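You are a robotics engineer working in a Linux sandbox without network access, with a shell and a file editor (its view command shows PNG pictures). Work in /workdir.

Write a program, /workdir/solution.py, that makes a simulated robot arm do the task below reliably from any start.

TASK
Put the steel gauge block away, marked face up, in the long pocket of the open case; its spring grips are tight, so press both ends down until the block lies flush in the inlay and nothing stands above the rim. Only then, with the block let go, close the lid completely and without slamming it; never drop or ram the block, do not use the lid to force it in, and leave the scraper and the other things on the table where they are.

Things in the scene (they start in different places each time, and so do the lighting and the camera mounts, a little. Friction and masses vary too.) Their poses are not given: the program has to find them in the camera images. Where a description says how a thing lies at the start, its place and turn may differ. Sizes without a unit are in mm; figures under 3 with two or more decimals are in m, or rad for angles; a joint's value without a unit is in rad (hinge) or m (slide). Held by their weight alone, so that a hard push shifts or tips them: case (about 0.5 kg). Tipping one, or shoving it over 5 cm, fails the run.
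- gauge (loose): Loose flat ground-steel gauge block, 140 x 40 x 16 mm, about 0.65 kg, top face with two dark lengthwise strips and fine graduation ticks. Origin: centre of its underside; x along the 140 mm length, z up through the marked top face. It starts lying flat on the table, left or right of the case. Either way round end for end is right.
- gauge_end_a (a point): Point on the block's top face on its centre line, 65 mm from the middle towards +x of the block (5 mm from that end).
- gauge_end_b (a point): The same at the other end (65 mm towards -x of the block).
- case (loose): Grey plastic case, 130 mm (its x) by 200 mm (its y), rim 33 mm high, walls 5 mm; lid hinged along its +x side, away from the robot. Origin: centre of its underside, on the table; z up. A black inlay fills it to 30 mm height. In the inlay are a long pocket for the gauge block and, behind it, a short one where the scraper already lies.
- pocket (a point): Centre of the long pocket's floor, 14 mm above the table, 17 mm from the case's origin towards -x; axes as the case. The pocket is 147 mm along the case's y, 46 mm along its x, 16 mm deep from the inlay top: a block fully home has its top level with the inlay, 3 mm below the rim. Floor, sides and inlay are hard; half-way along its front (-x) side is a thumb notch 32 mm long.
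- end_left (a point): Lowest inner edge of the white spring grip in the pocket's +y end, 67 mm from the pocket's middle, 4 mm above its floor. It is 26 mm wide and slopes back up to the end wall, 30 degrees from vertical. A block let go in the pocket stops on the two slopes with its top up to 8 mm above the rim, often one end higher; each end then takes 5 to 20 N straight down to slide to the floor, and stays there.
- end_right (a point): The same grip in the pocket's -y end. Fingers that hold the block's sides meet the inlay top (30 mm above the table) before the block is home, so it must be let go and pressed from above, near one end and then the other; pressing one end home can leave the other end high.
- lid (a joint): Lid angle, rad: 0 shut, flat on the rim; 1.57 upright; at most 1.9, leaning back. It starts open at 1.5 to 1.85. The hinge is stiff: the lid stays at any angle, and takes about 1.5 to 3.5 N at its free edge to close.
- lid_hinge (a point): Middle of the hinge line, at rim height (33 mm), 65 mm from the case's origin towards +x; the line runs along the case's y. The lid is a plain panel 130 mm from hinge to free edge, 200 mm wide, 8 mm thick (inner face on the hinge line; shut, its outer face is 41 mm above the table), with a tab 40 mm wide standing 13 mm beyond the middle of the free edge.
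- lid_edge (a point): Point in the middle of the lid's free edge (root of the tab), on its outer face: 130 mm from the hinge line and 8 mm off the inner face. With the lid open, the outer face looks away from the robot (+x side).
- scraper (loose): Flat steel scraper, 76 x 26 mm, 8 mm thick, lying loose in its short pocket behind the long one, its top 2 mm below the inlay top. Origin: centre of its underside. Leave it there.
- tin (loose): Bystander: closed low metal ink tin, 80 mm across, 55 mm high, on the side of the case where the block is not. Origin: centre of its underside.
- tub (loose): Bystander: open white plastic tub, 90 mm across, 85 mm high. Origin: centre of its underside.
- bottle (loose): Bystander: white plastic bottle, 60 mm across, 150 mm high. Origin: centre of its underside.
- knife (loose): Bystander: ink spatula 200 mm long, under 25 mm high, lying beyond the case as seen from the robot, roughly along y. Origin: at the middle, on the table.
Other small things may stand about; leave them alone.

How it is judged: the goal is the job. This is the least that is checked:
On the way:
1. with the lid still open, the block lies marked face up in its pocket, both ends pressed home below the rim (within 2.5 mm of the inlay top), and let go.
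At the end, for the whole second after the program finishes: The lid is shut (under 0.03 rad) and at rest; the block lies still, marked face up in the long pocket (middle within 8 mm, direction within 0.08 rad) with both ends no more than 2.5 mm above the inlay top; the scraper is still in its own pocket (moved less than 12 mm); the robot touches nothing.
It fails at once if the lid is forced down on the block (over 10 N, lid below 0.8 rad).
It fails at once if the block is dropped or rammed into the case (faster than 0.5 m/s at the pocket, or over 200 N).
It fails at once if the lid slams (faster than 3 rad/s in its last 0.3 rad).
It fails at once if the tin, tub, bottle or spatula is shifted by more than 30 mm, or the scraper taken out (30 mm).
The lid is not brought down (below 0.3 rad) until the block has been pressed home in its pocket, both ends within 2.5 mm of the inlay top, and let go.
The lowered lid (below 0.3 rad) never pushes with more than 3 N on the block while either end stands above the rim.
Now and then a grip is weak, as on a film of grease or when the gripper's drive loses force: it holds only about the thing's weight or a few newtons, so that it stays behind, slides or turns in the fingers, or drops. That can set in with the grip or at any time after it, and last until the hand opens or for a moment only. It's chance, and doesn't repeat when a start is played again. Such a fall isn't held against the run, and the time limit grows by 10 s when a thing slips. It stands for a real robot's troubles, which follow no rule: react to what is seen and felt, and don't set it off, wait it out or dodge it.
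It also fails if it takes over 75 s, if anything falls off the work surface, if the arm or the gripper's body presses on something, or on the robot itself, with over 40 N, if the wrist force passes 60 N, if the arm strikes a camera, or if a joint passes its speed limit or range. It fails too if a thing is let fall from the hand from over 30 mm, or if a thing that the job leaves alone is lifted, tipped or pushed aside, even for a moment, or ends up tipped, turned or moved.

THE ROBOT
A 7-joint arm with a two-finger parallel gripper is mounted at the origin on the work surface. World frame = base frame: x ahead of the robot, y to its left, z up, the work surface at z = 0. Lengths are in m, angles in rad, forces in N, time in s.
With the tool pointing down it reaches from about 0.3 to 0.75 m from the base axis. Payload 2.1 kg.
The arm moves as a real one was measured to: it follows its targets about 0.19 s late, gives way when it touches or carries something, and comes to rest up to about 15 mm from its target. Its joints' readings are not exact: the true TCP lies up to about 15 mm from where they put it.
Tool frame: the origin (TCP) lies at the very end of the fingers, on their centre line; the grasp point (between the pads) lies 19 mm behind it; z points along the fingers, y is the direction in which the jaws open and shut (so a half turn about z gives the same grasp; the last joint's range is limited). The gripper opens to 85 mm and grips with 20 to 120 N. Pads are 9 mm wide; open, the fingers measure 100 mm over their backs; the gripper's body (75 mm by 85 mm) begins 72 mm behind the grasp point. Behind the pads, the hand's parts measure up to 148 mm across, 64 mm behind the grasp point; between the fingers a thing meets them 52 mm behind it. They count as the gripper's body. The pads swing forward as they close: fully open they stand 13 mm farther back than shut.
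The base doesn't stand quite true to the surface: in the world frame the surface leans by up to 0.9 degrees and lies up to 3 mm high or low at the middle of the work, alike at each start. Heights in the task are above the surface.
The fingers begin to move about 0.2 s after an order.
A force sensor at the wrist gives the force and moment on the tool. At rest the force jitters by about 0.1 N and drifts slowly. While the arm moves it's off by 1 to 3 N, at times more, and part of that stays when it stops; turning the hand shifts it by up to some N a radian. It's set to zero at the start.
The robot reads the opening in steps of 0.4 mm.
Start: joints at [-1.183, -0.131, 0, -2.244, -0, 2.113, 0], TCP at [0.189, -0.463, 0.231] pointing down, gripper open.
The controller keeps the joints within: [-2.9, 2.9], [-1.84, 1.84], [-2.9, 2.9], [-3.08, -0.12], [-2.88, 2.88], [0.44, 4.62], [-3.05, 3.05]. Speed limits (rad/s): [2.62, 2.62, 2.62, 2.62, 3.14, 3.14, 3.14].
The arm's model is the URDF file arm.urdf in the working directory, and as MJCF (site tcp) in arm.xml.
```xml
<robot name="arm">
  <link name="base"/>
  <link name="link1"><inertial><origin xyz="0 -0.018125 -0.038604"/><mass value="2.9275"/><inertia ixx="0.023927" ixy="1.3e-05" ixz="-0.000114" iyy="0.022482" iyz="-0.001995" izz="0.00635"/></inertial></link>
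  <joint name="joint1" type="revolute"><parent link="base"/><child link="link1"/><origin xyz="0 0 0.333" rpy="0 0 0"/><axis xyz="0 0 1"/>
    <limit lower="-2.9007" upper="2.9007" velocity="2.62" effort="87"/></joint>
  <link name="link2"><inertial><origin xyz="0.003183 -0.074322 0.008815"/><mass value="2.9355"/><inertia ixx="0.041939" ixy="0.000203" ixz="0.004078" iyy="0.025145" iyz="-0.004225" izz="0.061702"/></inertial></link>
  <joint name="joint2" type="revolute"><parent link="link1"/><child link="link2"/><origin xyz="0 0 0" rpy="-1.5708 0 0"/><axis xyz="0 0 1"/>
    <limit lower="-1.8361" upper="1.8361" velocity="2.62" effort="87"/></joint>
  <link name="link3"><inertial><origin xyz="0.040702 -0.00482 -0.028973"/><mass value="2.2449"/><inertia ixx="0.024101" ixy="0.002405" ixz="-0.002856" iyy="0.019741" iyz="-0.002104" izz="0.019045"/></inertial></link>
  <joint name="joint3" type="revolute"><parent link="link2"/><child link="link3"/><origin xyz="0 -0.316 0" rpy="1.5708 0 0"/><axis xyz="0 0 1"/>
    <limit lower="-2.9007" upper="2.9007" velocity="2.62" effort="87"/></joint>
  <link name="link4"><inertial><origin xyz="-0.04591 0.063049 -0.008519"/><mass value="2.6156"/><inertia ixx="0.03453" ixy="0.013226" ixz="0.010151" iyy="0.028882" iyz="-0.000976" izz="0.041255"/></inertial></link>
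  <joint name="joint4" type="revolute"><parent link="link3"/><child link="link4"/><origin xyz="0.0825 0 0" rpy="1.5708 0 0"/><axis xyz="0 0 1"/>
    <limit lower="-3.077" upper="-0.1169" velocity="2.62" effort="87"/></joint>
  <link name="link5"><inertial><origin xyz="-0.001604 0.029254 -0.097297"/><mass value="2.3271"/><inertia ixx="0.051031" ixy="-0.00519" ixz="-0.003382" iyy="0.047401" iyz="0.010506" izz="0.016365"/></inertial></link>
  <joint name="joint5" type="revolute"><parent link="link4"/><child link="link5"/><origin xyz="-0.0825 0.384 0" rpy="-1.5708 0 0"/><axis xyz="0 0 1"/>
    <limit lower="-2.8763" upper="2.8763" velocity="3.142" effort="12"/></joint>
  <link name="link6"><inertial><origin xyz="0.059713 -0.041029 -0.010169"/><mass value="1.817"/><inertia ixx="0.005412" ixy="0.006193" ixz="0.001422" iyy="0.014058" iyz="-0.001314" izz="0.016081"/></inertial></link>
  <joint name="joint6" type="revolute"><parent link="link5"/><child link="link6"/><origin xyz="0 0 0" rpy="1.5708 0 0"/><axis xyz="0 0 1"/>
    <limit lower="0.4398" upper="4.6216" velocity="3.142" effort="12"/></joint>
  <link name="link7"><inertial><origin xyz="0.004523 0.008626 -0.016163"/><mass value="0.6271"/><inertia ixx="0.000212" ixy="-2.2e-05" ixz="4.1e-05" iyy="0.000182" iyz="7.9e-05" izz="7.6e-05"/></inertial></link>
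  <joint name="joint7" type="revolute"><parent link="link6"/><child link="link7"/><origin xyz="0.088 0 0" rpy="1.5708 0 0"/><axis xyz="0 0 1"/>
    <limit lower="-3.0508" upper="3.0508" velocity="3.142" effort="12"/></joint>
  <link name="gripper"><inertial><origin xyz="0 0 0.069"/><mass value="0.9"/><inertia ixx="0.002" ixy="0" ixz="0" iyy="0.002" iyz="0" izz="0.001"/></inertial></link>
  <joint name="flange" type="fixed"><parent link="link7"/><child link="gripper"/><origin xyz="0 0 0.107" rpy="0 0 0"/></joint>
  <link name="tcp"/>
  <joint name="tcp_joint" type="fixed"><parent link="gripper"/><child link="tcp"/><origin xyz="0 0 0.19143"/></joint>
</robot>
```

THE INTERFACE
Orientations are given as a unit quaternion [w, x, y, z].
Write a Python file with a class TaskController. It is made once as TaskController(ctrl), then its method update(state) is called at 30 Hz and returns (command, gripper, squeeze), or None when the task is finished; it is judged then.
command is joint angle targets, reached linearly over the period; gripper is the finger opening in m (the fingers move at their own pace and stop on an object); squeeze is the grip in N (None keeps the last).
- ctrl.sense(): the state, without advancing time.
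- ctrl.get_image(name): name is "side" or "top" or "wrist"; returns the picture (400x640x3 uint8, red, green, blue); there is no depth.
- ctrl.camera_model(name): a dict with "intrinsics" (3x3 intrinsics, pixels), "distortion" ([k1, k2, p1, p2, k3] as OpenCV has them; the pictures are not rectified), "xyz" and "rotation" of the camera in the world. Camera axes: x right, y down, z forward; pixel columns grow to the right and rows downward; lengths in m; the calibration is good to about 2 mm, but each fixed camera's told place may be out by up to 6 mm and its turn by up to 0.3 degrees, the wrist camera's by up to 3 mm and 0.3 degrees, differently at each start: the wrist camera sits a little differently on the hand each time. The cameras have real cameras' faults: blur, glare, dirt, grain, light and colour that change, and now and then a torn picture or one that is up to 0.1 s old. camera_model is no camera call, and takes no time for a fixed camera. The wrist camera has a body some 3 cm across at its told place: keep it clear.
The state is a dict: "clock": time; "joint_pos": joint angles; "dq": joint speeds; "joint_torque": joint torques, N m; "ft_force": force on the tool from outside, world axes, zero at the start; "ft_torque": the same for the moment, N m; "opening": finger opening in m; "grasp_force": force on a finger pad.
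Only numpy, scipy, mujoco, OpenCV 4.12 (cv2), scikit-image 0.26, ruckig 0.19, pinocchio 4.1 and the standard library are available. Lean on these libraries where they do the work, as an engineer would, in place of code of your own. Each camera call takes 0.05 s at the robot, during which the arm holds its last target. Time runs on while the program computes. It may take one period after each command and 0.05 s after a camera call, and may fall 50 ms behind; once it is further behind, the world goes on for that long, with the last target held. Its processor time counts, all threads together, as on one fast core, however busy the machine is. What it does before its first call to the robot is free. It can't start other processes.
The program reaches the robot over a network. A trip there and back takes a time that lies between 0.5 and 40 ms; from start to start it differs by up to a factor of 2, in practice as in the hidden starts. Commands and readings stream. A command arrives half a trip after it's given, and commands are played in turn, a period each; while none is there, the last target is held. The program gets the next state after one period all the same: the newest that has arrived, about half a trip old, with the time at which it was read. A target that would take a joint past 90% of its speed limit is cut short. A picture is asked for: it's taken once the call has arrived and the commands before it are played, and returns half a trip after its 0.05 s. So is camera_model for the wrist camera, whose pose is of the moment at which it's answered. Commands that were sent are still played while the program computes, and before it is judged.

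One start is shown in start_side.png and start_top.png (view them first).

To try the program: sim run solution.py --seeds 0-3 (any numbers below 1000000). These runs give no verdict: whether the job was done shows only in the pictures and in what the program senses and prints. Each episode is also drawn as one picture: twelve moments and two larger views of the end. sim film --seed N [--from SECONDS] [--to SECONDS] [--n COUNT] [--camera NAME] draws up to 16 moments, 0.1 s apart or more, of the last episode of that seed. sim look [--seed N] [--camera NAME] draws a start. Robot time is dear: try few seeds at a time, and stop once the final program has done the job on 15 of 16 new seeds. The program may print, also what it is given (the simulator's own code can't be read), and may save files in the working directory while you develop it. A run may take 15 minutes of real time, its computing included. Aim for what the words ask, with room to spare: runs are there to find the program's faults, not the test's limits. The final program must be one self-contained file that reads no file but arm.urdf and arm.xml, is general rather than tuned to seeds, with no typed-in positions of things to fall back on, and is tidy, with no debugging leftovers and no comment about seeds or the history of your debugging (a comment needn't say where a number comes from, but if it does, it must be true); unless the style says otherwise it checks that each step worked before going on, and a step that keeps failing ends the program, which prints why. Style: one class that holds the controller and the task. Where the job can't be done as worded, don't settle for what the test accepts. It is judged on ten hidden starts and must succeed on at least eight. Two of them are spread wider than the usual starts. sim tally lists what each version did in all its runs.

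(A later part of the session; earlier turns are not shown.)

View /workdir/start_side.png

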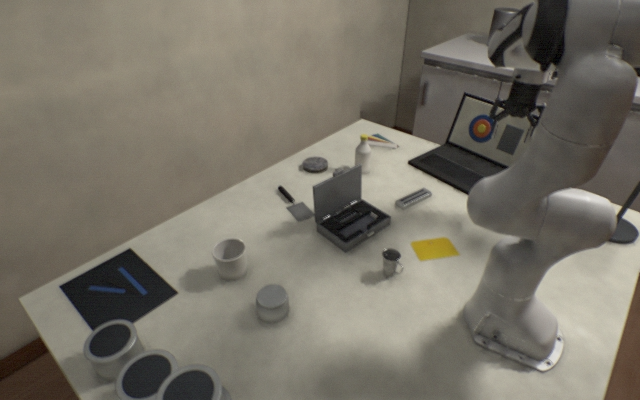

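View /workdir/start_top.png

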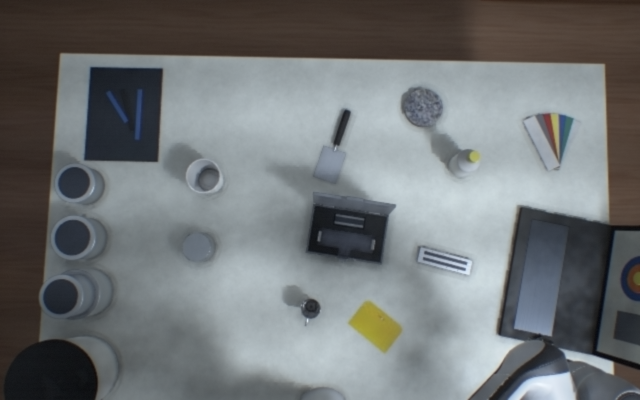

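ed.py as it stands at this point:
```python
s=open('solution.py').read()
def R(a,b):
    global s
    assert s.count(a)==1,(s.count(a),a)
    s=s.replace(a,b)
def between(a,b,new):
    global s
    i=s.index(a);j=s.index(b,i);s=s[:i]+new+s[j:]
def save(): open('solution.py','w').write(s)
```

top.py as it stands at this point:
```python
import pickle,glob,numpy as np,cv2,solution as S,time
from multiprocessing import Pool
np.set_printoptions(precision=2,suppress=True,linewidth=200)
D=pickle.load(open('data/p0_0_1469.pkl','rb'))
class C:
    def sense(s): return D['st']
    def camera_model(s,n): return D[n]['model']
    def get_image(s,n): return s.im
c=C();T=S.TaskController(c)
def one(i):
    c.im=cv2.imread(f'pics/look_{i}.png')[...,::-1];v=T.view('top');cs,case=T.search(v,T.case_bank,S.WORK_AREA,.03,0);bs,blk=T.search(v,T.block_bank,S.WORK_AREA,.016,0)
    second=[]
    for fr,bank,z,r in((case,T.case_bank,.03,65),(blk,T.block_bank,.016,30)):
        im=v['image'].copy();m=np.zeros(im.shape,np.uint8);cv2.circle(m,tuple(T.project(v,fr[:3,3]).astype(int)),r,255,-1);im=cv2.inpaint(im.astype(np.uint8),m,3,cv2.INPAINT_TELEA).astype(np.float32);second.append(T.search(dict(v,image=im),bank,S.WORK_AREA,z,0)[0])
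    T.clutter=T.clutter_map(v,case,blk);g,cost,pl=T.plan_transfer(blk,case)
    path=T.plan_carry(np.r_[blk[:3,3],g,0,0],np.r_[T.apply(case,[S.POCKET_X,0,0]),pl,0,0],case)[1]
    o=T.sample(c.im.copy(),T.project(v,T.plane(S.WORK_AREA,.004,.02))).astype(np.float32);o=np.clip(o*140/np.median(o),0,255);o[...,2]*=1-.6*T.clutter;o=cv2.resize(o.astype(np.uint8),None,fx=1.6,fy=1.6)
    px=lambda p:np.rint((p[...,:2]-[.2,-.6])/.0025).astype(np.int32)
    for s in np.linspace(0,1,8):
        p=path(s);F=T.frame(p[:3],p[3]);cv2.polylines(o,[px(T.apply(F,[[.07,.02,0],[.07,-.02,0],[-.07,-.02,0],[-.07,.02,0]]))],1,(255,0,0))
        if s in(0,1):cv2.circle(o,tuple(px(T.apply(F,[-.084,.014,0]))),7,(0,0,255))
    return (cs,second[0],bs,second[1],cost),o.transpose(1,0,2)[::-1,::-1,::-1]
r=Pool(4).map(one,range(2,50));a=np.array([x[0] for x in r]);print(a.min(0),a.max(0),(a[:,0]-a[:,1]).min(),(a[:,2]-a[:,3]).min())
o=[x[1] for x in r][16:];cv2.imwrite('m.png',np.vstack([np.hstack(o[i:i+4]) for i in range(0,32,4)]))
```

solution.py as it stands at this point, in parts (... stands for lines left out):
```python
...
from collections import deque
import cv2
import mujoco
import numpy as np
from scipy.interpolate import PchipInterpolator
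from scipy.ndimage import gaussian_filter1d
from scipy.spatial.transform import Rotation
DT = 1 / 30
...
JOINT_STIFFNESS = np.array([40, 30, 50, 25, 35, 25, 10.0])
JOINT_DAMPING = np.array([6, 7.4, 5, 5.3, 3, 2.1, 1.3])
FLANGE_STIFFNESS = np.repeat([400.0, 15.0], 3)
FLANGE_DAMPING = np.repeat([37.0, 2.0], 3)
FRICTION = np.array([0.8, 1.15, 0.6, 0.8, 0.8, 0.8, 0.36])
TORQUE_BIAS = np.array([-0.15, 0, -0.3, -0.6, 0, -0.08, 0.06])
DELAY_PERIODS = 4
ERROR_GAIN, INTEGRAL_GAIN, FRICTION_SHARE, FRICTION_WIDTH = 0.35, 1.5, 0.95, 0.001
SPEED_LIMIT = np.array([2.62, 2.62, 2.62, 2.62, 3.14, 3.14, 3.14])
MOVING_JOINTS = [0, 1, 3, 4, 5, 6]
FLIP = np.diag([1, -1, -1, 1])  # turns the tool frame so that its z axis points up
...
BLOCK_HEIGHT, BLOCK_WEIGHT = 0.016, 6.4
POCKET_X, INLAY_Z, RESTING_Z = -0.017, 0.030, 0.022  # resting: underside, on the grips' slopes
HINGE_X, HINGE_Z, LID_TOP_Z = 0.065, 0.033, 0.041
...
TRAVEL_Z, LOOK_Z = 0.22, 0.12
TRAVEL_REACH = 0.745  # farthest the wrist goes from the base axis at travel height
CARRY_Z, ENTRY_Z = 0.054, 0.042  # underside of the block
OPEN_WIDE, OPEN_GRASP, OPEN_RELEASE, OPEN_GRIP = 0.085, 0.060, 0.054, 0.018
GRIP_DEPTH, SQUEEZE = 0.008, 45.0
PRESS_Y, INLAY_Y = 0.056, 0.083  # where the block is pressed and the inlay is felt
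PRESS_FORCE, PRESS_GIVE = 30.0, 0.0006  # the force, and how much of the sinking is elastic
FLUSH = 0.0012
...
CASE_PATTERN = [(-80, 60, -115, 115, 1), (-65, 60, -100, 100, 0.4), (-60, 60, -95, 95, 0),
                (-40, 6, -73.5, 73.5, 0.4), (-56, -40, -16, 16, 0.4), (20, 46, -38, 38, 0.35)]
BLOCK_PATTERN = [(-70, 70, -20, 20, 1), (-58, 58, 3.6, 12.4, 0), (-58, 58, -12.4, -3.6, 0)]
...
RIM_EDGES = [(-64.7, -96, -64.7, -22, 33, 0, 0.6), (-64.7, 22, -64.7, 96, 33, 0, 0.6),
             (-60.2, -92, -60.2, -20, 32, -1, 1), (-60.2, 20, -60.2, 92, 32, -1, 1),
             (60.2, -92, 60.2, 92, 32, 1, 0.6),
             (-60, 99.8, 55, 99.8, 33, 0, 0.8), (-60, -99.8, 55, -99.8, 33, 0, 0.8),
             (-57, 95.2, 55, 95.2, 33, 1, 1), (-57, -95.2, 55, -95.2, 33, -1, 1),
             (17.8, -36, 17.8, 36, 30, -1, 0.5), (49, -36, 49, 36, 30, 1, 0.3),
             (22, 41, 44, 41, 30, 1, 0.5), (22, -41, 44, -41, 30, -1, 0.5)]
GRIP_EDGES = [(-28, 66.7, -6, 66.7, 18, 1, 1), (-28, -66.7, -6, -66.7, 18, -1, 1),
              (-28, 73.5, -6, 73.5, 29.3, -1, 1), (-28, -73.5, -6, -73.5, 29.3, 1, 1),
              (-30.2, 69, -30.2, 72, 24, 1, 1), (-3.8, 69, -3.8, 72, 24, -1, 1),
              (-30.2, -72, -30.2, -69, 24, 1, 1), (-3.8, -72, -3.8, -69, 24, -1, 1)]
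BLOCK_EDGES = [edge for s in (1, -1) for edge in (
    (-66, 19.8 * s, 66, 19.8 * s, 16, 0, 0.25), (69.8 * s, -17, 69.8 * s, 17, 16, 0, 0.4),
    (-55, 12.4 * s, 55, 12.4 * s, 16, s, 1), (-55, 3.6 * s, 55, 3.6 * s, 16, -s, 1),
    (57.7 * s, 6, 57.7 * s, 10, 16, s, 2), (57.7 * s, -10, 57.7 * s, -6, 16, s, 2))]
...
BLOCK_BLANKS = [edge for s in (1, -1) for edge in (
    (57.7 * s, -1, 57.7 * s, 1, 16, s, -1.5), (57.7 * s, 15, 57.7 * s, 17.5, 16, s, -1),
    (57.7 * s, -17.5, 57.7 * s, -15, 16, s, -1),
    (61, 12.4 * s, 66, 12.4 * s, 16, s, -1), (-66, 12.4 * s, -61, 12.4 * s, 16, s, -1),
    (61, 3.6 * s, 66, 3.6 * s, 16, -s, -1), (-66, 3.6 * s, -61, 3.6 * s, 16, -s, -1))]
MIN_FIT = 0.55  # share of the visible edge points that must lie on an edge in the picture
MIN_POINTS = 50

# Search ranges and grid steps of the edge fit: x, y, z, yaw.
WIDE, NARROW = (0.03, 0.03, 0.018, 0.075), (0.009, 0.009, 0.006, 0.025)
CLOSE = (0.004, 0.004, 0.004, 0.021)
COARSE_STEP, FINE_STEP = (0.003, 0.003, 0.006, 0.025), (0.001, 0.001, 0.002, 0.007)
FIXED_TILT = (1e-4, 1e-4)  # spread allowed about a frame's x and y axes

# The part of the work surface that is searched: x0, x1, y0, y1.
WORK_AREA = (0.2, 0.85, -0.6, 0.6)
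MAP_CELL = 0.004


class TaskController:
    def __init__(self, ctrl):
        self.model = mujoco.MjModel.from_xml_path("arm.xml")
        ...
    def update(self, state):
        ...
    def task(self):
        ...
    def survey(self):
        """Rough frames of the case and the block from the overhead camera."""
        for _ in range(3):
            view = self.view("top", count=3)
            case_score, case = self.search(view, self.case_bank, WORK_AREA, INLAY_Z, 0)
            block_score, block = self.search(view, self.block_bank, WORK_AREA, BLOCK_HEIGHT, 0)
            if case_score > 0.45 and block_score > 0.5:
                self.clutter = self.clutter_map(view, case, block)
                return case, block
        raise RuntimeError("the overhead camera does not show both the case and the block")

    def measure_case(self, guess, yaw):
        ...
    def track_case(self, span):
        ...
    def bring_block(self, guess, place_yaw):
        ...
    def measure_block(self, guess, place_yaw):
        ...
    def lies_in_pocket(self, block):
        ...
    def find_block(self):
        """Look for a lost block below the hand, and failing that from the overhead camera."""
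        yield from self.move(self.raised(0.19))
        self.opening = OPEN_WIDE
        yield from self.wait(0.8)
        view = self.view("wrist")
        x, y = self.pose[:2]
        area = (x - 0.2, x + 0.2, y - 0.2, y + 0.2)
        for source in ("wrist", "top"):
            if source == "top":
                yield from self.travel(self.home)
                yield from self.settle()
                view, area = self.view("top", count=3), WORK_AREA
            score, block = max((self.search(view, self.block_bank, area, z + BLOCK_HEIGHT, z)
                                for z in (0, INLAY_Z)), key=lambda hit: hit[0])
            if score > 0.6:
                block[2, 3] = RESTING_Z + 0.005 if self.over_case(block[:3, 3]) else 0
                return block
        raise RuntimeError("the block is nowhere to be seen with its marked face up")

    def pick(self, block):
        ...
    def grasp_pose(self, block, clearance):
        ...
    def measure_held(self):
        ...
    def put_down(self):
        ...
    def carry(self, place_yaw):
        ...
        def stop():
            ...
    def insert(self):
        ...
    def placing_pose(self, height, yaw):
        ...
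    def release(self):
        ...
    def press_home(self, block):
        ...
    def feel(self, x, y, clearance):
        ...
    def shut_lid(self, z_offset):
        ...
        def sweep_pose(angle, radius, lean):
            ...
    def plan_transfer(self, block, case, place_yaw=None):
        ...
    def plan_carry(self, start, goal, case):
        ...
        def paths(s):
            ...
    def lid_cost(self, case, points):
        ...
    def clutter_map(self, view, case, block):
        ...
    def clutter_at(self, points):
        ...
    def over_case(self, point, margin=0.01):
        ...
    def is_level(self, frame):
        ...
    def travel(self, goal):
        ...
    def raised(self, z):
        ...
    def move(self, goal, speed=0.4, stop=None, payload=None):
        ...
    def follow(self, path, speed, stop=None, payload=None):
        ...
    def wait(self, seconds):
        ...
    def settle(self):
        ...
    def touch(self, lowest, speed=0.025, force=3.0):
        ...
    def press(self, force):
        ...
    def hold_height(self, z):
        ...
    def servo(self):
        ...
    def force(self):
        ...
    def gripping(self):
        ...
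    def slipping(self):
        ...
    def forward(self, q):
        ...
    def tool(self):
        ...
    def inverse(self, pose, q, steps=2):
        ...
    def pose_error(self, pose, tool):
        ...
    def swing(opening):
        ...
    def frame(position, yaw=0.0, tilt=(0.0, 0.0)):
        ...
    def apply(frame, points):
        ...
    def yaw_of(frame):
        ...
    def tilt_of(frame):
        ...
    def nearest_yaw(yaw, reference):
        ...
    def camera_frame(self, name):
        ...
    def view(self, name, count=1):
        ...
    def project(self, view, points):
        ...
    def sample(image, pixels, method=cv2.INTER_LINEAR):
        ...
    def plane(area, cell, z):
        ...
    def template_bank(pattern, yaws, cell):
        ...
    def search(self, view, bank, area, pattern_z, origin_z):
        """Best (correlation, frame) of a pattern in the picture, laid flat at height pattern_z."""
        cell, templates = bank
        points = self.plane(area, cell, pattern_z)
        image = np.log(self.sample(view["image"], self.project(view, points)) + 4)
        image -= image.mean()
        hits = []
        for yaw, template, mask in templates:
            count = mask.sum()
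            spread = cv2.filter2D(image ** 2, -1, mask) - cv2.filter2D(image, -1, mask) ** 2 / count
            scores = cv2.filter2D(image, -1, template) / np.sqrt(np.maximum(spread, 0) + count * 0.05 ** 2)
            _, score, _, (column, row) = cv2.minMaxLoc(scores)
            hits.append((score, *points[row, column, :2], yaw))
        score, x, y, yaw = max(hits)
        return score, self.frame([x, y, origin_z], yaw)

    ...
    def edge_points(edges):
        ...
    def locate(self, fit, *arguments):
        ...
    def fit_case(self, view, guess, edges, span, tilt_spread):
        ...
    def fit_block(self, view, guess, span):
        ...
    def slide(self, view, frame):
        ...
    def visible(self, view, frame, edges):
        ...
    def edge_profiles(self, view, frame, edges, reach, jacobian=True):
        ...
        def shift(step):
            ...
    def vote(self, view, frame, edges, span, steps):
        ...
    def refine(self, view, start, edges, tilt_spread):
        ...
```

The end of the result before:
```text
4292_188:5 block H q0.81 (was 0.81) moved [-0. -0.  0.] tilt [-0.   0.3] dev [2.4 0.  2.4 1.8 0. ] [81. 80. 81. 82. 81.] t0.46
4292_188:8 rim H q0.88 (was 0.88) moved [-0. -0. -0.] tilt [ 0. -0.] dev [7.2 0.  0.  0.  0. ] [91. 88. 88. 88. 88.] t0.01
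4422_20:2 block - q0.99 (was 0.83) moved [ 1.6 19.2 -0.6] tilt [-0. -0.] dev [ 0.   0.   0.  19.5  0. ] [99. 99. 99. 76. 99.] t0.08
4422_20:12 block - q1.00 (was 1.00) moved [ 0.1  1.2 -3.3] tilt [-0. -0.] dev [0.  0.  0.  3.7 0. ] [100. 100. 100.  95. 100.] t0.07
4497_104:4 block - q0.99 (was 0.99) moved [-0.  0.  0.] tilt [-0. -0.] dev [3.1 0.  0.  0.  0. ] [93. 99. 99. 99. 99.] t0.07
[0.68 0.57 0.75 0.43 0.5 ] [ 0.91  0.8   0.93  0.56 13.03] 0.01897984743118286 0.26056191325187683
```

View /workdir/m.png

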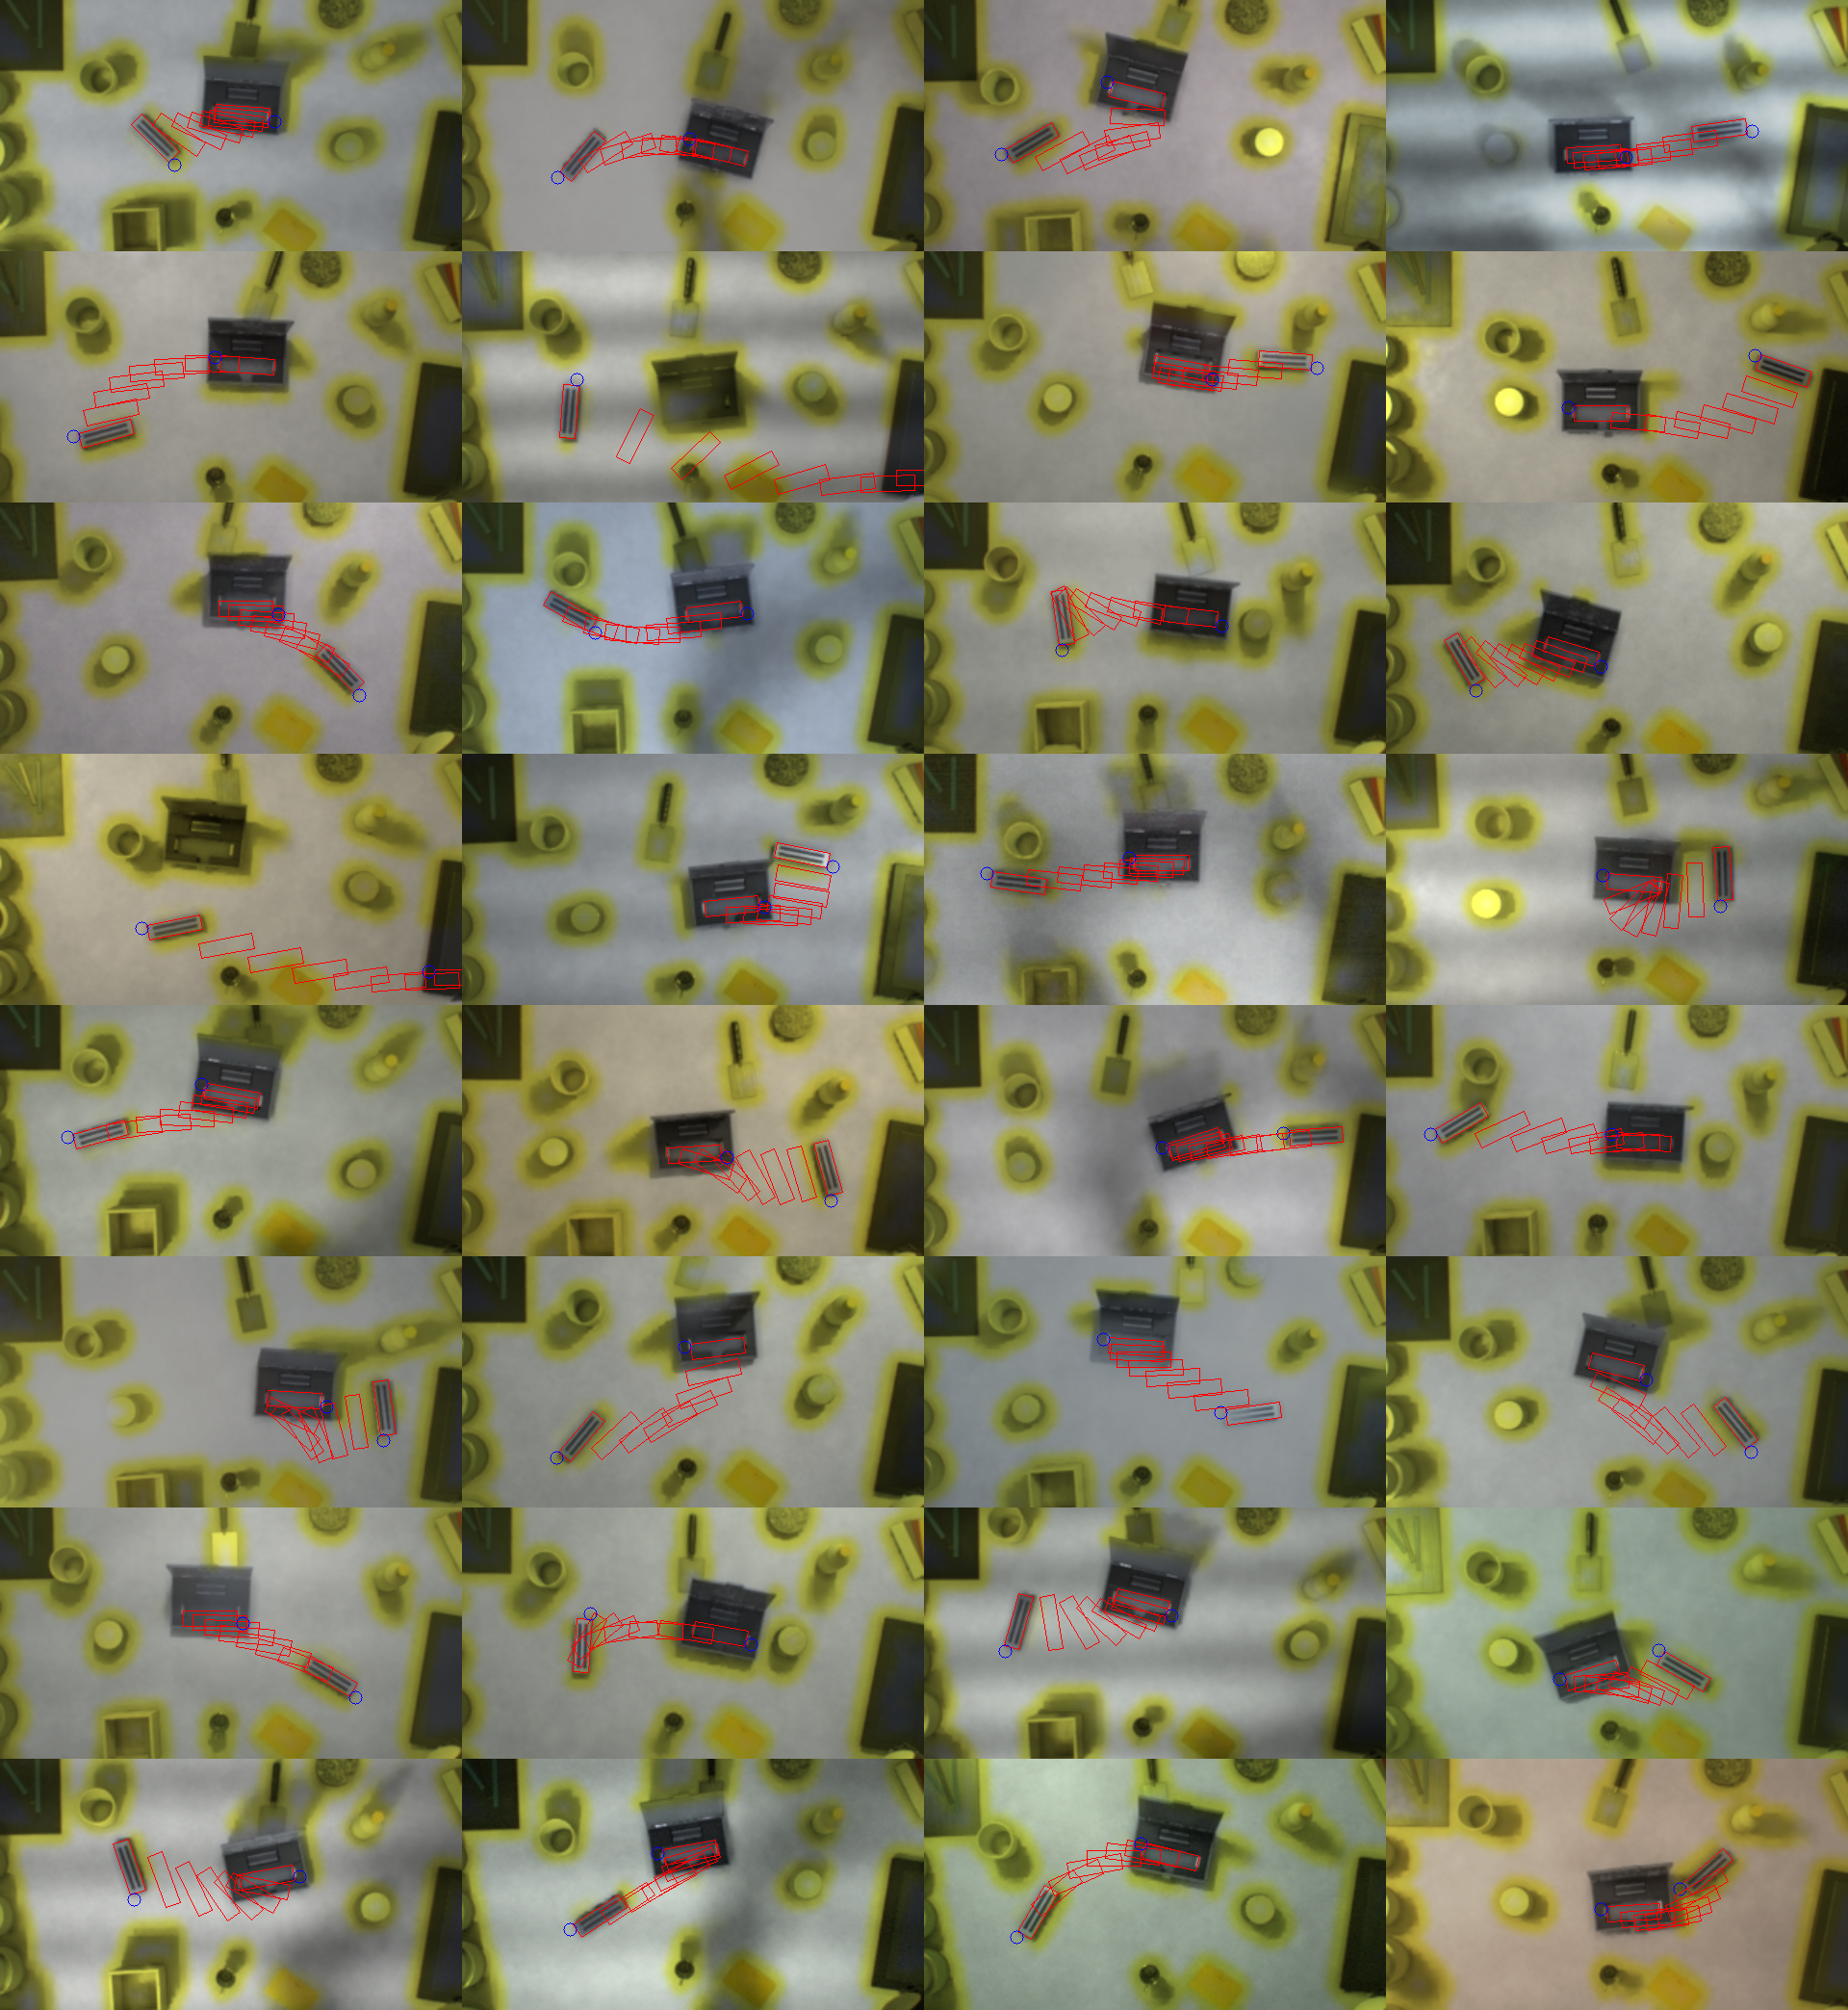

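```bash
cd /workdir; python - <<'E'
from ed import *
R('''# The part of the work surface that is searched: x0, x1, y0, y1.
WORK_AREA = (0.2, 0.85, -0.6, 0.6)''','''# The parts of the work surface that are searched (x0, x1, y0, y1); the case is between the sides.
WORK_AREA, CASE_AREA = (0.18, 0.9, -0.62, 0.62), (0.18, 0.9, -0.48, 0.48)''')
R("self.case_bank, WORK_AREA","self.case_bank, CASE_AREA")
R('''            _, score, _, (column, row) = cv2.minMaxLoc(scores)
            hits.append((score, *points[row, column, :2], yaw))''','''            _, score, _, (column, row) = cv2.minMaxLoc(scores[border:-border, border:-border])
            hits.append((score, *points[row + border, column + border, :2], yaw))''')
R('''        hits = []
''','''        border = len(templates[0][1]) // 2
        hits = []
''')
R("(x - 0.2, x + 0.2, y - 0.2, y + 0.2)","(x - 0.25, x + 0.25, y - 0.25, y + 0.25)")
save()
E
sed -i 's/T.case_bank,S.WORK_AREA/T.case_bank,S.CASE_AREA/; s/bank,S.WORK_AREA,z,0/bank,S.CASE_AREA if r>50 else S.WORK_AREA,z,0/; s/\[.2,-.6\]/[.18,-.62]/; s/^o=\[x\[1\].*/print(np.sort(a[:,0]),np.sort(a[:,1]),np.sort(a[:,0]-a[:,1]),sep="\\n");o=[r[i][1] for i in np.argsort(a[:,0]-a[:,1])[:8]];cv2.imwrite("m.png",np.vstack([np.hstack(o[i:i+4]) for i in (0,4)]))/; s/range(2,50)/range(2,len(glob.glob("pics\/look*"))+1)/' top.py
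for s in $(seq 49 100); do sim look --seed $s --camera top >/dev/null; done; OMP_NUM_THREADS=1 python top.py
```

View /workdir/m.png

```text
[0.57 0.27 0.67 0.42 0.43] [0.91 0.62 0.93 0.56 8.79] 0.08288463950157166 0.2005346715450287
[0.57 0.69 0.69 0.71 0.71 0.72 0.72 0.72 0.73 0.73 0.73 0.73 0.74 0.74 0.74 0.74 0.75 0.75 0.75 0.75 0.75 0.76 0.76 0.76 0.77 0.77 0.77 0.78 0.78 0.78 0.78 0.79 0.79 0.79 0.79 0.8  0.8  0.81 0.81
 0.81 0.81 0.81 0.83 0.83 0.83 0.83 0.84 0.84 0.84 0.84 0.85 0.85 0.85 0.85 0.85 0.85 0.85 0.85 0.85 0.85 0.85 0.85 0.85 0.86 0.86 0.86 0.86 0.86 0.86 0.86 0.86 0.86 0.86 0.86 0.87 0.87 0.87 0.87
 0.87 0.87 0.87 0.87 0.87 0.88 0.88 0.88 0.88 0.88 0.88 0.88 0.88 0.88 0.88 0.89 0.89 0.89 0.89 0.89 0.9  0.91]
[0.27 0.32 0.32 0.32 0.32 0.33 0.33 0.33 0.33 0.34 0.34 0.34 0.34 0.34 0.35 0.35 0.35 0.35 0.35 0.36 0.36 0.36 0.36 0.36 0.36 0.36 0.36 0.37 0.37 0.37 0.38 0.38 0.38 0.38 0.38 0.38 0.38 0.38 0.38
 0.38 0.39 0.39 0.39 0.39 0.39 0.4  0.4  0.4  0.4  0.4  0.4  0.4  0.4  0.4  0.41 0.41 0.41 0.41 0.41 0.42 0.42 0.42 0.43 0.43 0.43 0.43 0.44 0.44 0.45 0.45 0.45 0.46 0.46 0.47 0.47 0.48 0.48 0.48
 0.48 0.48 0.48 0.49 0.49 0.5  0.51 0.51 0.51 0.52 0.53 0.54 0.54 0.55 0.56 0.57 0.57 0.59 0.59 0.59 0.6  0.62]
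[0.08 0.23 0.26 0.28 0.28 0.28 0.29 0.29 0.31 0.31 0.32 0.32 0.32 0.33 0.33 0.33 0.33 0.33 0.33 0.34 0.34 0.34 0.34 0.35 0.35 0.36 0.36 0.37 0.37 0.37 0.37 0.37 0.38 0.38 0.38 0.38 0.38 0.38 0.38
 0.38 0.39 0.39 0.39 0.39 0.39 0.4  0.4  0.4  0.4  0.4  0.4  0.4  0.4  0.4  0.4  0.4  0.41 0.41 0.41 0.42 0.42 0.42 0.42 0.42 0.42 0.42 0.43 0.43 0.44 0.44 0.45 0.45 0.45 0.45 0.45 0.45 0.46 0.46
 0.46 0.46 0.46 0.46 0.46 0.46 0.46 0.47 0.47 0.47 0.47 0.47 0.48 0.48 0.48 0.48 0.49 0.49 0.5  0.51 0.52 0.55]
```

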